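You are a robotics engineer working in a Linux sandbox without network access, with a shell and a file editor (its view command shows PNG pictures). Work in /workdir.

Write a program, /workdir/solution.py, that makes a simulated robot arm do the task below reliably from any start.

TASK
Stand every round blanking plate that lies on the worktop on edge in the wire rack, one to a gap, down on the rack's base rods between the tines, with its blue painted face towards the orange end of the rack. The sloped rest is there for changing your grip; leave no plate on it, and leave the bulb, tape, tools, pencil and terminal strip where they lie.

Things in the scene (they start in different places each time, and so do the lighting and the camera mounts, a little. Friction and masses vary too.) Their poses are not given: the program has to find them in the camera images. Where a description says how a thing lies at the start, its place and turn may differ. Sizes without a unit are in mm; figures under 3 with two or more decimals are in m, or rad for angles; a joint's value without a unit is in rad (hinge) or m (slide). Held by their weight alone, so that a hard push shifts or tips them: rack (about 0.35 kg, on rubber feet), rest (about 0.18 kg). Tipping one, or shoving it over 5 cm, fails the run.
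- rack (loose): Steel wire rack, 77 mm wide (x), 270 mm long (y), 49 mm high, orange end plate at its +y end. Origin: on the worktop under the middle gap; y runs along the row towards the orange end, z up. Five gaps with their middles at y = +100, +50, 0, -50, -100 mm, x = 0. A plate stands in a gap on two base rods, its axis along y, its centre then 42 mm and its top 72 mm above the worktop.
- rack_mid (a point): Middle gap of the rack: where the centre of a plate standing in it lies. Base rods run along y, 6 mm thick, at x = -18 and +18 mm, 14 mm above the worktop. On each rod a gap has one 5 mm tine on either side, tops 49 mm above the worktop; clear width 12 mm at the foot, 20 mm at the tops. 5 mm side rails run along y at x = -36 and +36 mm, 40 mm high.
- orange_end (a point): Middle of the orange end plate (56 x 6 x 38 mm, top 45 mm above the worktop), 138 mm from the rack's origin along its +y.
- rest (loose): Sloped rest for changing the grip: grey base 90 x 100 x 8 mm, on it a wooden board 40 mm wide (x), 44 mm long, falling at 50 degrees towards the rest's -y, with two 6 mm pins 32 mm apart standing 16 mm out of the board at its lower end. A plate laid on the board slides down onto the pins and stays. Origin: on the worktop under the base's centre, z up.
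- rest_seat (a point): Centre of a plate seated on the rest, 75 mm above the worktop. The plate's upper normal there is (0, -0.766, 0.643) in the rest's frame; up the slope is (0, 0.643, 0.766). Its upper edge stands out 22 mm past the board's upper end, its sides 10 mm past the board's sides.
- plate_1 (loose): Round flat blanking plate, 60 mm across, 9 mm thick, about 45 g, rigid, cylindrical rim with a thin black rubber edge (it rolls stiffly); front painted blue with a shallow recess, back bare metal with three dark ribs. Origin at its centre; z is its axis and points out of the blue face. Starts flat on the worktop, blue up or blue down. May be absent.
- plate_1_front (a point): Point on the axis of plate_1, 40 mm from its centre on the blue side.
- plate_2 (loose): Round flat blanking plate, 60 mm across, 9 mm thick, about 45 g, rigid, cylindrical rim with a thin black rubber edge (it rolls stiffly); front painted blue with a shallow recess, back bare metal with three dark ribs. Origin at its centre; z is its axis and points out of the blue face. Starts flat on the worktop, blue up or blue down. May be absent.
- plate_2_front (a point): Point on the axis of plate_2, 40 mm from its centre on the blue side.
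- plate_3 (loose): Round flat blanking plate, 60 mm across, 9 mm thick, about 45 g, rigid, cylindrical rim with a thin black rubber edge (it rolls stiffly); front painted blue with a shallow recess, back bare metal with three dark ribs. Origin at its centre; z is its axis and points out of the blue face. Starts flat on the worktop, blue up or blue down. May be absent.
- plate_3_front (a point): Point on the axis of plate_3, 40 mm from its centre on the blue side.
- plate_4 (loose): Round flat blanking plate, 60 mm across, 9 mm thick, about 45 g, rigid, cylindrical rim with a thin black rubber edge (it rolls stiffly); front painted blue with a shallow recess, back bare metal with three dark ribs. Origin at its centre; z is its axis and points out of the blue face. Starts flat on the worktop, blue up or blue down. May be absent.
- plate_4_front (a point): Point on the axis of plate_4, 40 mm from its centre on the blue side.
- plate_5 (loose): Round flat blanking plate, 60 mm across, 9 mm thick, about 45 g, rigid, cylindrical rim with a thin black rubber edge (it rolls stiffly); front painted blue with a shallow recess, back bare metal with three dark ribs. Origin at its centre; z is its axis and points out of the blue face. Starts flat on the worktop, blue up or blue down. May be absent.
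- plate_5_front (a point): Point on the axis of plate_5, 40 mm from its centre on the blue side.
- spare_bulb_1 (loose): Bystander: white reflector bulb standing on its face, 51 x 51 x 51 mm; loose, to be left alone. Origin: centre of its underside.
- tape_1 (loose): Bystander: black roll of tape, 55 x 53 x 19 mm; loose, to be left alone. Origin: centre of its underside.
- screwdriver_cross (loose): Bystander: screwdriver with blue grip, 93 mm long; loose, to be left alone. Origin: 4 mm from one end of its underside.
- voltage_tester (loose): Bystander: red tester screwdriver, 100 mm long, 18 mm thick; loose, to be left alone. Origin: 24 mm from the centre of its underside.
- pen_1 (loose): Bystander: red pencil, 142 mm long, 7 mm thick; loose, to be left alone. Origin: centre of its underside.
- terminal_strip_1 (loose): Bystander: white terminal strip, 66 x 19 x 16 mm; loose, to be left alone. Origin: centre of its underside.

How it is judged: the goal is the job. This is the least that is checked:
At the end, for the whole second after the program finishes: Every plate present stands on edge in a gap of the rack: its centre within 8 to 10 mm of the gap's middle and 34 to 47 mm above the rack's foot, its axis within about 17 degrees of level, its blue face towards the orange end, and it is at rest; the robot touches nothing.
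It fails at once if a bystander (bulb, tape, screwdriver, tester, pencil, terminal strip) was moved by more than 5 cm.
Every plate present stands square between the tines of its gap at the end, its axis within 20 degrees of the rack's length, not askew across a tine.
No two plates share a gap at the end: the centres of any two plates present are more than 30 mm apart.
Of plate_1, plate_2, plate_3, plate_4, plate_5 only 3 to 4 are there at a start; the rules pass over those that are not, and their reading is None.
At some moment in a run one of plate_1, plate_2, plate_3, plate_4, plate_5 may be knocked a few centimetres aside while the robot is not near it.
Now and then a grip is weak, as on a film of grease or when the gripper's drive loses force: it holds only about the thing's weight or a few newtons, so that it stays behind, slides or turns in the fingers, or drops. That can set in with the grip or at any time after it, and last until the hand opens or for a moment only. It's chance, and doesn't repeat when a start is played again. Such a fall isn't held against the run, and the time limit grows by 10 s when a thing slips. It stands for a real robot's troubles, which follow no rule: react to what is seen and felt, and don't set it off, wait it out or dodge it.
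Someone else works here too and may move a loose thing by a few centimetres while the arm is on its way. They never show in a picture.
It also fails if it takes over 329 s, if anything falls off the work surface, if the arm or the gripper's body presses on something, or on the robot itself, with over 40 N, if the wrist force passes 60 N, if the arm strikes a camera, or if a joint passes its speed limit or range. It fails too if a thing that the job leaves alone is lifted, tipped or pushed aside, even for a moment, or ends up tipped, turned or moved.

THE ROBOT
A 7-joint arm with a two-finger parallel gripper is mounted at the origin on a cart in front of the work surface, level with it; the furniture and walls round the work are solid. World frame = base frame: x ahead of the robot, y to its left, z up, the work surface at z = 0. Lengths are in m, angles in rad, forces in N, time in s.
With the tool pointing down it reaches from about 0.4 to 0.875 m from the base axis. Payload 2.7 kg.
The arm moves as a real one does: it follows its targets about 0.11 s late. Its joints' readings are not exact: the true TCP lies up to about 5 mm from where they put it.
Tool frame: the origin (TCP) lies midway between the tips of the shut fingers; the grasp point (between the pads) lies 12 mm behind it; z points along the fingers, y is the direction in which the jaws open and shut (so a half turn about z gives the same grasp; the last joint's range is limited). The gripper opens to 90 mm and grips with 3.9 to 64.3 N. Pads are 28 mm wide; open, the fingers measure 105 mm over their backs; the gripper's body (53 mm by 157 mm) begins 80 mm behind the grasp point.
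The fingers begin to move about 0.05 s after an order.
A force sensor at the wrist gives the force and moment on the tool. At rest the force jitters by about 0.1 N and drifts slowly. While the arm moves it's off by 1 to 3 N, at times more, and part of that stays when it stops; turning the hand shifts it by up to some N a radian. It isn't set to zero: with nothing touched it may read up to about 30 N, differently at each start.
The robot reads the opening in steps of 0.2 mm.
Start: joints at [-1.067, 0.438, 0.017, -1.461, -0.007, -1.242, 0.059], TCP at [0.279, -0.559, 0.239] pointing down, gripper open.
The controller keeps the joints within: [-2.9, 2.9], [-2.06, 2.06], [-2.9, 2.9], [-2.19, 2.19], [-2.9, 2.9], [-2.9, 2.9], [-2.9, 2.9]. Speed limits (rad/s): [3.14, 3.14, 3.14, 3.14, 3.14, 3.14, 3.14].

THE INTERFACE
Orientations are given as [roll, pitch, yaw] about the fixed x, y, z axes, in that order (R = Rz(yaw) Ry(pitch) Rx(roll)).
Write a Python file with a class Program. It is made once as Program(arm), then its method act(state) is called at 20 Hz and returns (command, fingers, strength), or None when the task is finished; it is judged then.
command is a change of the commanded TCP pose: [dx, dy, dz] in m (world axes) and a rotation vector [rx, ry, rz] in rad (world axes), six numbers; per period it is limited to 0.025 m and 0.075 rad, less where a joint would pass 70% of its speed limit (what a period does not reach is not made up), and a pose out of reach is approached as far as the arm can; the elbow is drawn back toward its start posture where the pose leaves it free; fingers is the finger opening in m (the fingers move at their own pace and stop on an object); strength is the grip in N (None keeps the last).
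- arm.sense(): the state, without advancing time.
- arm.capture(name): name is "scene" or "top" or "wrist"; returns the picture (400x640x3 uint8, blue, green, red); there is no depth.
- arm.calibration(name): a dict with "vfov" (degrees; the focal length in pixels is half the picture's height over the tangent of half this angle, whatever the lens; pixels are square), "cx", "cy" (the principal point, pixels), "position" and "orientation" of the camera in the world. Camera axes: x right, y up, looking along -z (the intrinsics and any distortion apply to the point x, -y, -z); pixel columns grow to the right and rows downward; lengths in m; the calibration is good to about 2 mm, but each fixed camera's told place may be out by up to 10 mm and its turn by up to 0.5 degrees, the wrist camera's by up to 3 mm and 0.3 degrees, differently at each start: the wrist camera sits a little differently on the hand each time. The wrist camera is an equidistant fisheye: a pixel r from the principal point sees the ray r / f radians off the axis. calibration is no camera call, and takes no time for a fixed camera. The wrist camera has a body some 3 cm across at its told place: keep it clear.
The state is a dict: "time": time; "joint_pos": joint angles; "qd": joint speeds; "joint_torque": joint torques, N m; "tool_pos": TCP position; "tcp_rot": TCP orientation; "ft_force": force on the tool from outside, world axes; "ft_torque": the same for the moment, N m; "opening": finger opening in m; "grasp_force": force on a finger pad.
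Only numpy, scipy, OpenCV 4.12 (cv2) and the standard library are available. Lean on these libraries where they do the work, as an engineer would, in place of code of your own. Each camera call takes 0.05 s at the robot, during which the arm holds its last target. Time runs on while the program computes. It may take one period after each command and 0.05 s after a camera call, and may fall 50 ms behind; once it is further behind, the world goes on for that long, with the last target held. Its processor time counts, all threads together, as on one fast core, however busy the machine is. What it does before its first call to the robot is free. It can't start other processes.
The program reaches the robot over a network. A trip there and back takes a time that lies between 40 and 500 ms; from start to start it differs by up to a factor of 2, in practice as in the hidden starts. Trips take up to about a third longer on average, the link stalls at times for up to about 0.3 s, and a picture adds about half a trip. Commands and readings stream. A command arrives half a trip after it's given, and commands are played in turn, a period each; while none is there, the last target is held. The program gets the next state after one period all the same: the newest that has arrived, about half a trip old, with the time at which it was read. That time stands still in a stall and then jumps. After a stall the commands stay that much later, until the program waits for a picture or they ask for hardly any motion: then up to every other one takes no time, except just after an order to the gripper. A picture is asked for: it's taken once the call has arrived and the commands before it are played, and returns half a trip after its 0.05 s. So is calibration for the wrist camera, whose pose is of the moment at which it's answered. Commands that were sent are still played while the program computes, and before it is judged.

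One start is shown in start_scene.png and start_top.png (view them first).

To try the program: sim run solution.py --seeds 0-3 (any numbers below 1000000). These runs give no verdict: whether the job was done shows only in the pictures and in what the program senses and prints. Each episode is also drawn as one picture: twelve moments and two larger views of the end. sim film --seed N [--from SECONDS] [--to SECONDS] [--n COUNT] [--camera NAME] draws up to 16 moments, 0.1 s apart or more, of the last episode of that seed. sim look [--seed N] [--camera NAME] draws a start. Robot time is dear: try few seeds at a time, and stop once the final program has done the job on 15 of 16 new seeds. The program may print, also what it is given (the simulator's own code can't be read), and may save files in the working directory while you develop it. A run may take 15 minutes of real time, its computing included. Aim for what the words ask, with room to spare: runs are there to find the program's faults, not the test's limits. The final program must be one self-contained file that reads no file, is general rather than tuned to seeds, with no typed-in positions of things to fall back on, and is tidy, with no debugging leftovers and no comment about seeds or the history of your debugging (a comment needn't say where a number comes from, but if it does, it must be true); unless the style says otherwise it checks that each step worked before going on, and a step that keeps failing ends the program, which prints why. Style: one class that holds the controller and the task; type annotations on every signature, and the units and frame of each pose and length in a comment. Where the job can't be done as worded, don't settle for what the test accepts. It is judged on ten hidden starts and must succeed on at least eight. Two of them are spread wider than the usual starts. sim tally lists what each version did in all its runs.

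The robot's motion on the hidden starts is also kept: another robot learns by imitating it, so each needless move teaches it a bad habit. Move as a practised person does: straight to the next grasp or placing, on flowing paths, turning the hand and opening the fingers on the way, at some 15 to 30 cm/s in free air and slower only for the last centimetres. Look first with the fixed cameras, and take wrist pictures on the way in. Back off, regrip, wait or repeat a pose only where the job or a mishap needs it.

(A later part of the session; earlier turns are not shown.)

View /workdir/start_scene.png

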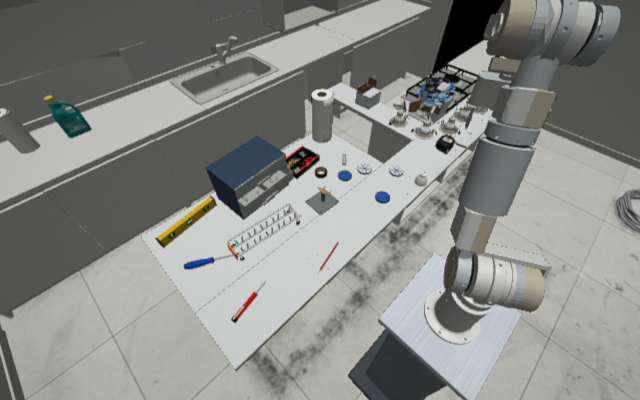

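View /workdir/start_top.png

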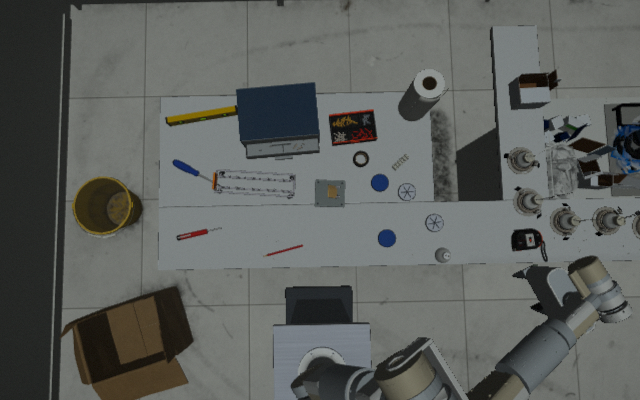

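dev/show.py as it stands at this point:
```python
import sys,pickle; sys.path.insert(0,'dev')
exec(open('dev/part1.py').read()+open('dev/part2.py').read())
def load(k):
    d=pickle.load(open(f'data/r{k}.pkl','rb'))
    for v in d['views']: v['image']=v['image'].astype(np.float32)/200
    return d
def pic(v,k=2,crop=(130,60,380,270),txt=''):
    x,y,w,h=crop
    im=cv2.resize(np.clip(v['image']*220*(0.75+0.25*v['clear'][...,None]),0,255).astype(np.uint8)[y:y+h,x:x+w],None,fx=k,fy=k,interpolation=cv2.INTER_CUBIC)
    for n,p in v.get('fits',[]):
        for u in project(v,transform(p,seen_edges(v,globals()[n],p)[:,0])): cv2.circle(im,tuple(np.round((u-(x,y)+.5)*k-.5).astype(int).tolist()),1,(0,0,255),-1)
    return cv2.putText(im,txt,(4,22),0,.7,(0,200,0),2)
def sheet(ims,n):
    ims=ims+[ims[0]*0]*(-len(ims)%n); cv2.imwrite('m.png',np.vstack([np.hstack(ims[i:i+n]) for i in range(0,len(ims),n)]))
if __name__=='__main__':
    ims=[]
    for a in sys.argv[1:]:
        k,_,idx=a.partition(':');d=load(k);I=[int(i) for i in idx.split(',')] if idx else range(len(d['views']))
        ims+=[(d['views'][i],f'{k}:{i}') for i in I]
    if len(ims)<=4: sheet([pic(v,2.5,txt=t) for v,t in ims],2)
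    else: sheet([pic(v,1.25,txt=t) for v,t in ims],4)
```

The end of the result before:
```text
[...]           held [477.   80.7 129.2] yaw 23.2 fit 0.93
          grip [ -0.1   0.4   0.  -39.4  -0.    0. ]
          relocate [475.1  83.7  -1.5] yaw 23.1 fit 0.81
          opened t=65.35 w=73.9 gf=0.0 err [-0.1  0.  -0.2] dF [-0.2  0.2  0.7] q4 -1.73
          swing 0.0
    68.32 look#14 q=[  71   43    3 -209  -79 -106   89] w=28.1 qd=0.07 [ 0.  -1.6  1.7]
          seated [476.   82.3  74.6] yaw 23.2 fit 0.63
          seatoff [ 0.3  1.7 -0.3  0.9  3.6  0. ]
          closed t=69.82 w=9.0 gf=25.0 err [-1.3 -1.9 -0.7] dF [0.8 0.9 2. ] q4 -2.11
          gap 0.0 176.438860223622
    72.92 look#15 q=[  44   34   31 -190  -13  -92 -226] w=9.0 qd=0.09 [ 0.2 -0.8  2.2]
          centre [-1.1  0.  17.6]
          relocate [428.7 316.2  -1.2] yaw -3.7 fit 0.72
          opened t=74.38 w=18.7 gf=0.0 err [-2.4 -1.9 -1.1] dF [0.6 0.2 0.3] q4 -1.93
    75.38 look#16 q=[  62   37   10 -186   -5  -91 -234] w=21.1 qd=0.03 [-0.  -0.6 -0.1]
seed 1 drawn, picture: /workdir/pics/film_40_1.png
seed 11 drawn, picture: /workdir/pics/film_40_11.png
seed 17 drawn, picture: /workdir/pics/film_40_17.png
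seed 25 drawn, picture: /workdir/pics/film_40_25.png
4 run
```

```bash
cd /workdir; python3 - <<'E'
import sys; sys.path.insert(0,'dev')
from show import *
np.set_printoptions(precision=1,suppress=True,linewidth=220)
base=lambda e:box_outline(e,make_pose((0,0,.004)),np.array([.045,.05,.004]),ANY_COLOUR,.005)
board=lambda e:box_outline(e,BOARD,BOARD_HALF,WARM,.003)
O=[]
for k in (0,1,11,17,25):
  V=load(k)['views']
  for i in range(1,len(V)-1,4):
    a,b=V[i],V[i+1];rest=a['fits'][1][1];pl=b['fits'][0][1]
    B,s1=fit_outline(a,base,rest,[.01,.01,.005,0,0,.1],(4,2,2));D,s2=fit_outline(a,board,rest,[.01,.01,.005,0,0,0],(4,2,2))
    B2,s3=fit_outline(b,base,rest,[.01,.01,.005,0,0,.1],(8,4,2,2))
    o=np.r_[(np.linalg.inv(rest)@B)[:3,3],(np.linalg.inv(B)@D)[:3,3],(np.linalg.inv(rest)@B2)[:3,3],(np.linalg.inv(B2)@pl)[:3,3],(np.linalg.inv(B)@pl)[:3,3]]*1e3;O.append(o)
    print(k,o.reshape(5,3).tolist().__repr__()[:0],*o.reshape(5,3),round(B[2,3]*1e3,1),round(B2[2,3]*1e3,1),round(s1,2),round(s2,2),round(s3,2))
print(np.median(O,0).reshape(5,3))
sheet([pic(load(17)['views'][i],5,(230,50,190,240)) for i in (5,6)],2)
E
```

View /workdir/m.png

View /workdir/pics/film_40_25.png

```text
0  [ 0.2  0.2 -0.7] [-0.6  1.   0. ] [-0.8 -3.3  0.2] [ 0.9 -1.3 77.2] [-0.2 -4.9 78.1] -2.6 -1.8 0.82 0.92 0.84
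0  [ 0.2  0.3 -0.6] [-0.5  0.7  0.1] [-2.5  0.7 -2. ] [ 1.  -1.8 77.2] [-1.7 -1.4 75.8] -2.3 -3.7 0.86 0.92 0.77
0  [ 0.3 -0.  -0.4] [-0.6  1.3 -0.2] [-2.6 -3.8 -1.8] [ 1.2 -0.7 78.1] [-1.7 -4.5 76.7] -1.3 -2.7 0.87 0.94 0.83
1  [ 0.2  0.3 -0.5] [-0.5  0.5  0.1] [-1.  -4.5 -0.3] [ 1.6 -0.5 78.5] [ 0.4 -5.2 78.7] -2.3 -2.1 0.85 0.97 0.87
1  [ 0.2  0.2 -0.6] [-0.6  1.6 -0.3] [-1.4 -1.7  1.5] [ 0.1 -2.5 75.6] [-1.5 -4.4 77.7] -2.9 -0.7 0.82 0.92 0.86
1  [ 0.2  0.1 -0.4] [-0.6  1.4 -0.4] [-1.4 -4.1 -1. ] [ 1.4 -0.8 78.1] [-0.2 -5.1 77.5] -1.8 -2.4 0.82 0.86 0.91
1  [ 0.2  0.2 -0.4] [-0.5  1.1 -0.2] [-1.  -2.7  0. ] [ 0.9 -1.7 77.7] [-0.2 -4.6 78.2] -2.4 -1.9 0.85 0.95 0.86
11  [ 0.1  0.3 -0.4] [-0.5  0.6 -0. ] [ 2.  -5.5  0.8] [-0.2 -1.7 76. ] [ 1.7 -7.5 77.3] -2.7 -1.5 0.85 0.97 0.84
11  [ 0.   0.3 -0.5] [-0.4  0.   0.4] [ 1.1 -4.   0.3] [ 0.2 -1.1 77. ] [ 1.3 -5.4 77.8] -2.8 -2.0 0.82 0.95 0.86
11  [ 0.1  0.3 -0.5] [-0.3 -0.2  0.5] [ 0.7 -1.6  0.7] [-0.5 -2.5 75.8] [ 0.2 -4.4 77. ] -2.8 -1.6 0.85 0.95 0.88
17  [ 0.1  0.2 -0.4] [-0.2  0.4  0.2] [ 2.5 -4.3  0.3] [ 0.7 -1.4 76.7] [ 3.2 -5.9 77.5] -2.9 -2.1 0.82 0.97 0.86
17  [ 0.1  0.  -0.3] [-0.2  1.3 -0.5] [-0.  -6.3  0.7] [ 1.3 -0.3 78.4] [ 1.1 -6.6 79.4] -3.0 -2.0 0.82 0.92 0.91
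17  [ 0.   0.  -0.3] [-0.1  0.9 -0.1] [ 0.  -5.8  0.2] [ 0.5 -2.  76. ] [ 0.5 -7.8 76.5] -2.7 -2.2 0.82 0.95 0.91
17  [ 0.   0.1 -0.5] [-0.1  0.8 -0. ] [ 0.1 -6.1  0.3] [ 0.4 -2.2 76.4] [ 0.5 -8.5 77.1] -3.1 -2.4 0.8 0.92 0.88
25  [ 0.2  0.3 -0.6] [-0.4  0.6  0.2] [-1.4 -2.4  1.5] [ 0.  -2.5 75.7] [-1.6 -5.1 77.7] -2.2 -0.1 0.8 0.94 0.86
25  [ 0.2  0.3 -0.6] [-0.4  0.2  0.4] [-1.3 -3.5  1.4] [-0.  -2.6 75.4] [-1.5 -6.5 77.5] -2.9 -0.9 0.83 0.97 0.78
25  [ 0.2  0.  -0.6] [-0.5  1.1  0.1] [-1.7 -2.4  0.9] [-0.4 -3.  74.2] [-2.4 -5.5 75.7] -2.0 -0.5 0.85 0.95 0.86
25  [ 0.2  0.4 -1. ] [-0.4  0.7  0.4] [ 0.2  1.2 -0.4] [ 0.1 -2.9 76.5] [ 0.1 -2.1 77.1] -2.5 -1.9 0.82 0.97 0.91
[[ 0.2  0.2 -0.5]
 [-0.4  0.7  0.1]
 [-0.9 -3.7  0.3]
 [ 0.5 -1.8 76.6]
 [-0.  -5.2 77.5]]
```

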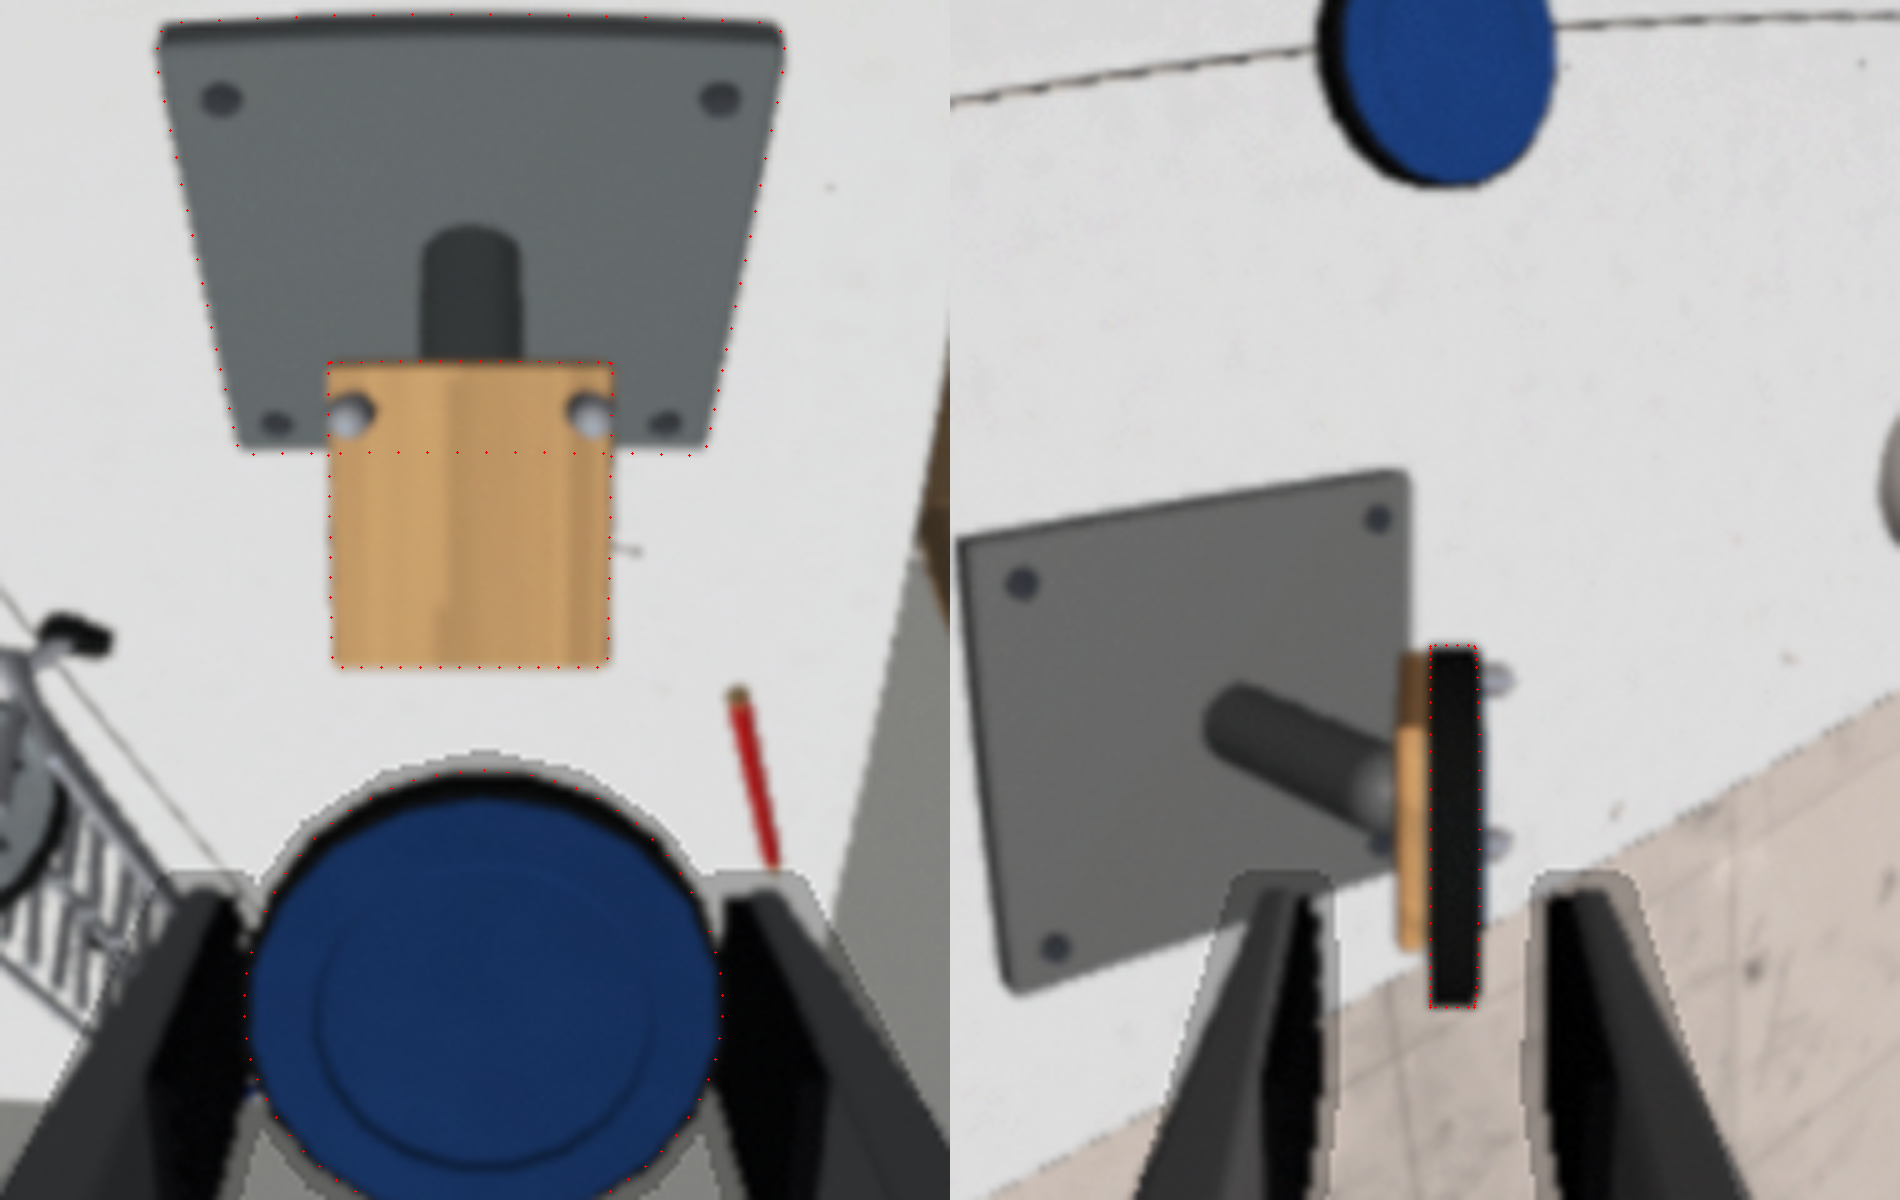

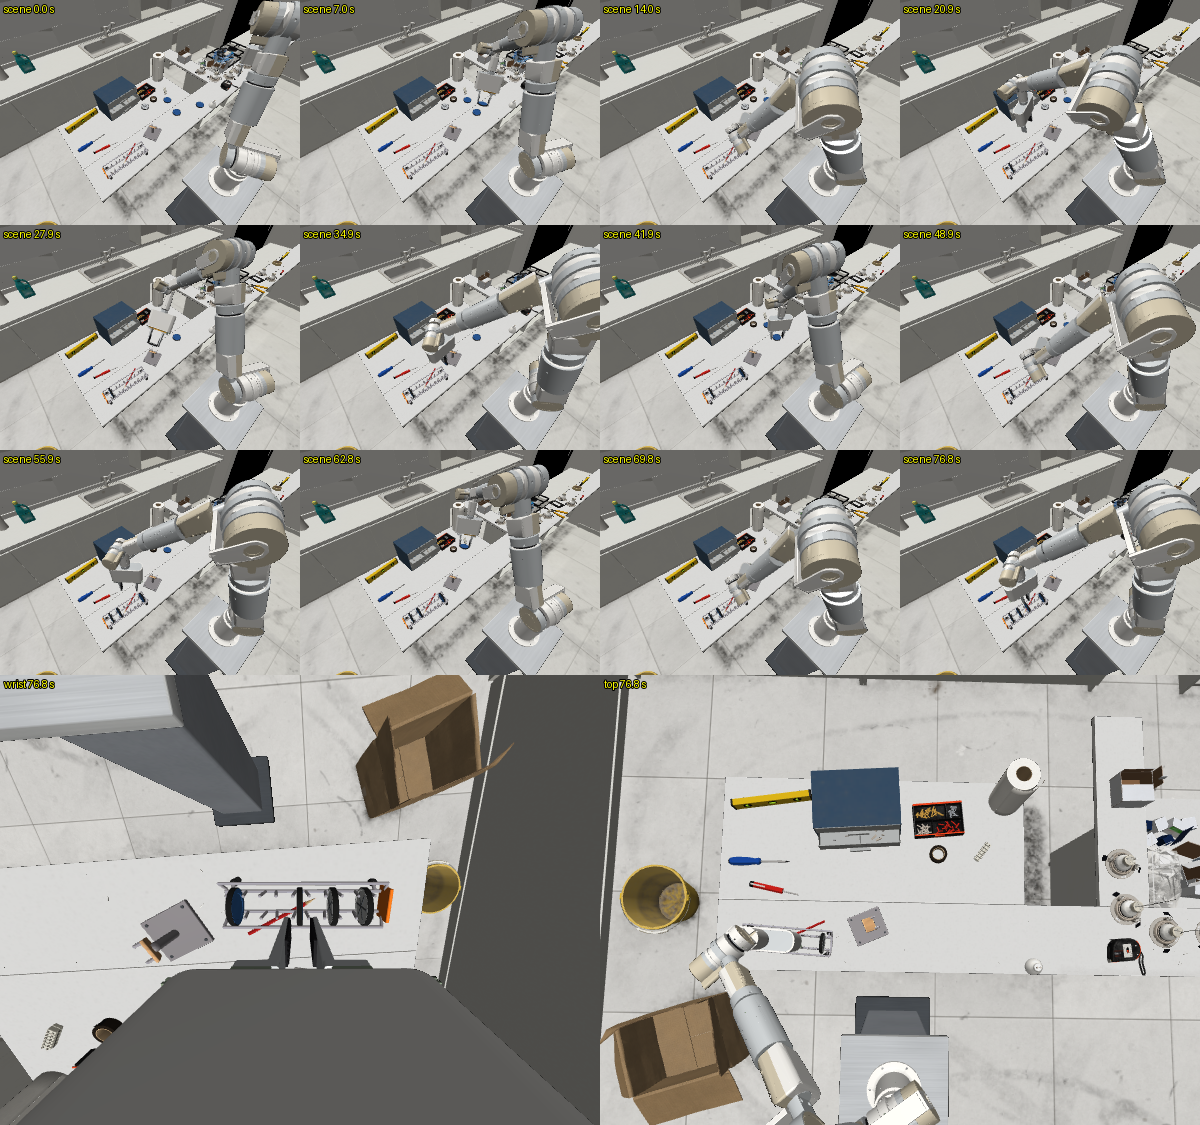

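```bash
cd /workdir; python3 - <<'E'
import sys; sys.path.insert(0,'dev')
import show
from show import *
np.set_printoptions(precision=1,suppress=True,linewidth=220)
for g in (1,1.5,2.2):
  O=[];Pz=[];R=[]
  for k in (0,1,11,17,25):
    V=load(k)['views']
    for v in V: v['image']=v['image']**g
    for i in range(1,len(V)-1,4):
      a,b=V[i],V[i+1];rest=a['fits'][1][1];pl=b['fits'][0][1]
      B,s1=fit_outline(a,rest_outline,rest,[.01,.01,.005,0,0,.1],(4,2,2));B2,s3=fit_outline(b,rest_outline,rest,[.01,.01,.005,0,0,.1],(8,4,2,2))
      O.append(np.r_[B[2,3],B2[2,3],(np.linalg.inv(B)@B2)[:3,3],(np.linalg.inv(B@SEAT)@pl)[:3,3],(np.linalg.inv(B2@SEAT)@pl)[:3,3],s1/10,s3/10]*1e3)
      p=V[i-1]['fits'][0][1];Pz.append((p[2,2],fit_outline(V[i-1],plate_outline,p,[.005]*3+[0]*3,(3,2))[0][2,3]*1e3))
      R.append(fit_outline(V[i+2],rack_outline,V[i+2]['fits'][0][1],[.01,.01,.005,0,0,.1],(4,2,2))[0][2,3]*1e3)
  Pz=np.array(Pz);print(g,np.median(O,0),np.std(O,0),[(Pz[Pz[:,0]*s>0,1].mean().round(1),Pz[Pz[:,0]*s>0,1].std().round(1)) for s in(1,-1)],np.mean(R),np.std(R))
E
```

```text
1 [-2.1 -1.9 -0.7 -3.8  0.   0.2  0.4  2.9  0.6  2.4  0.2 81.7 66.9] [0.5 1.  1.5 1.9 1.3 1.3 1.2 1.7 0.5 1.1 0.6 3.5 3.9] [(np.float64(4.7), np.float64(0.7)), (np.float64(3.9), np.float64(0.9))] -0.2392804130580513 1.0397325699294453
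1.5 [-1.8 -1.7 -0.6 -3.1  0.1  0.1  0.4  2.5  0.4  2.2  0.3 79.9 68. ] [0.4 1.1 1.5 1.9 1.4 1.3 1.2 1.7 0.6 1.3 0.6 5.2 2.1] [(np.float64(6.0), np.float64(0.7)), (np.float64(4.6), np.float64(0.8))] -0.0354160223759237 0.9609179509544753
2.2 [-1.4 -1.5 -0.4 -2.2  0.   0.1  0.5  2.   0.3  1.7  0.3 71.3 67.8] [0.4 1.2 1.5 1.9 1.3 1.3 1.2 1.7 0.6 1.3 0.6 7.6 3.8] [(np.float64(7.4), np.float64(0.7)), (np.float64(5.5), np.float64(0.8))] -0.01436886566461633 1.0526780906343427
```

```bash
cd /workdir; python3 - <<'E'
import sys; sys.path.insert(0,'dev')
import show
from show import *
np.set_printoptions(precision=1,suppress=True,linewidth=220)
for sb,sw,sy,zz in ((.0004,.0001,-.003,.005),(.0004,.0001,-.002,.005),(.0005,.0002,-.002,.005),(.0005,.0002,-.001,.005),(.0005,.0002,-.002,.0005)):
  S=make_pose((0,sy,.075),(SLOPE,0,0));BD=S@make_pose((0,-.014,-.0075))
  ro=lambda e:np.concatenate([box_outline(e,BD,BOARD_HALF-sw,WARM,.003),box_outline(e,make_pose((0,0,.004)),np.array([.045,.05,.004])-sb,ANY_COLOUR,.006)])
  O=[]
  for k in (0,1,11,17,25):
    V=load(k)['views']
    for i in range(1,len(V)-1,4):
      a,b=V[i],V[i+1];rest=a['fits'][1][1].copy();pl=b['fits'][0][1];rest[2,3]=0
      B,s1=fit_outline(a,ro,rest,[.01,.01,zz,0,0,.1],(4,2,2));B2,s3=fit_outline(b,ro,rest,[.01,.01,zz,0,0,.1],(8,4,2,2))
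      O.append(np.r_[B[2,3],B2[2,3],(np.linalg.inv(B)@B2)[:3,3],(np.linalg.inv(B@S)@pl)[:3,3],(np.linalg.inv(B2@S)@pl)[:3,3],s1/10,s3/10]*1e3)
  print(sb,sw,sy,np.median(O,0),np.std(O,0))
E
```

```text
0.0004 0.0001 -0.003 [-0.9  1.1  0.1 -0.1  2.3  0.1  0.6  0.8 -0.7 -1.5 -0.7 83.5 67.7] [0.5 1.5 1.4 2.1 1.6 1.3 1.2 1.6 0.7 1.9 0.6 4.4 7.4]
0.0004 0.0001 -0.002 [-1.6  1.9  0.7 -0.4  3.2  0.2  0.2  2.4 -0.6 -2.3  0.1 83.1 63.5] [0.4 1.  1.5 1.8 1.2 1.3 1.2 1.6 0.5 1.1 0.6 4.3 3. ]
0.0005 0.0002 -0.002 [-1.2  2.7  1.   0.6  3.6  0.2  0.3  1.7 -0.8 -3.2 -0.1 83.1 65.1] [0.4 1.  1.5 1.8 1.2 1.3 1.2 1.6 0.5 1.1 0.6 4.6 4.5]
0.0005 0.0002 -0.001 [-1.6  4.7  1.6  1.   6.2  0.3 -0.1  3.2 -1.3 -5.6 -0.1 70.4 61.5] [0.4 1.5 1.5 1.7 1.6 1.3 1.1 1.5 0.4 1.5 0.7 4.9 5.8]
0.0005 0.0002 -0.002 [-1.2  2.6  0.9  0.7  3.5  0.2  0.3  1.7 -0.8 -3.1 -0.1 83.8 64.4] [0.5 1.1 1.5 1.8 1.3 1.3 1.2 1.6 0.5 1.1 0.6 4.6 4.2]
```

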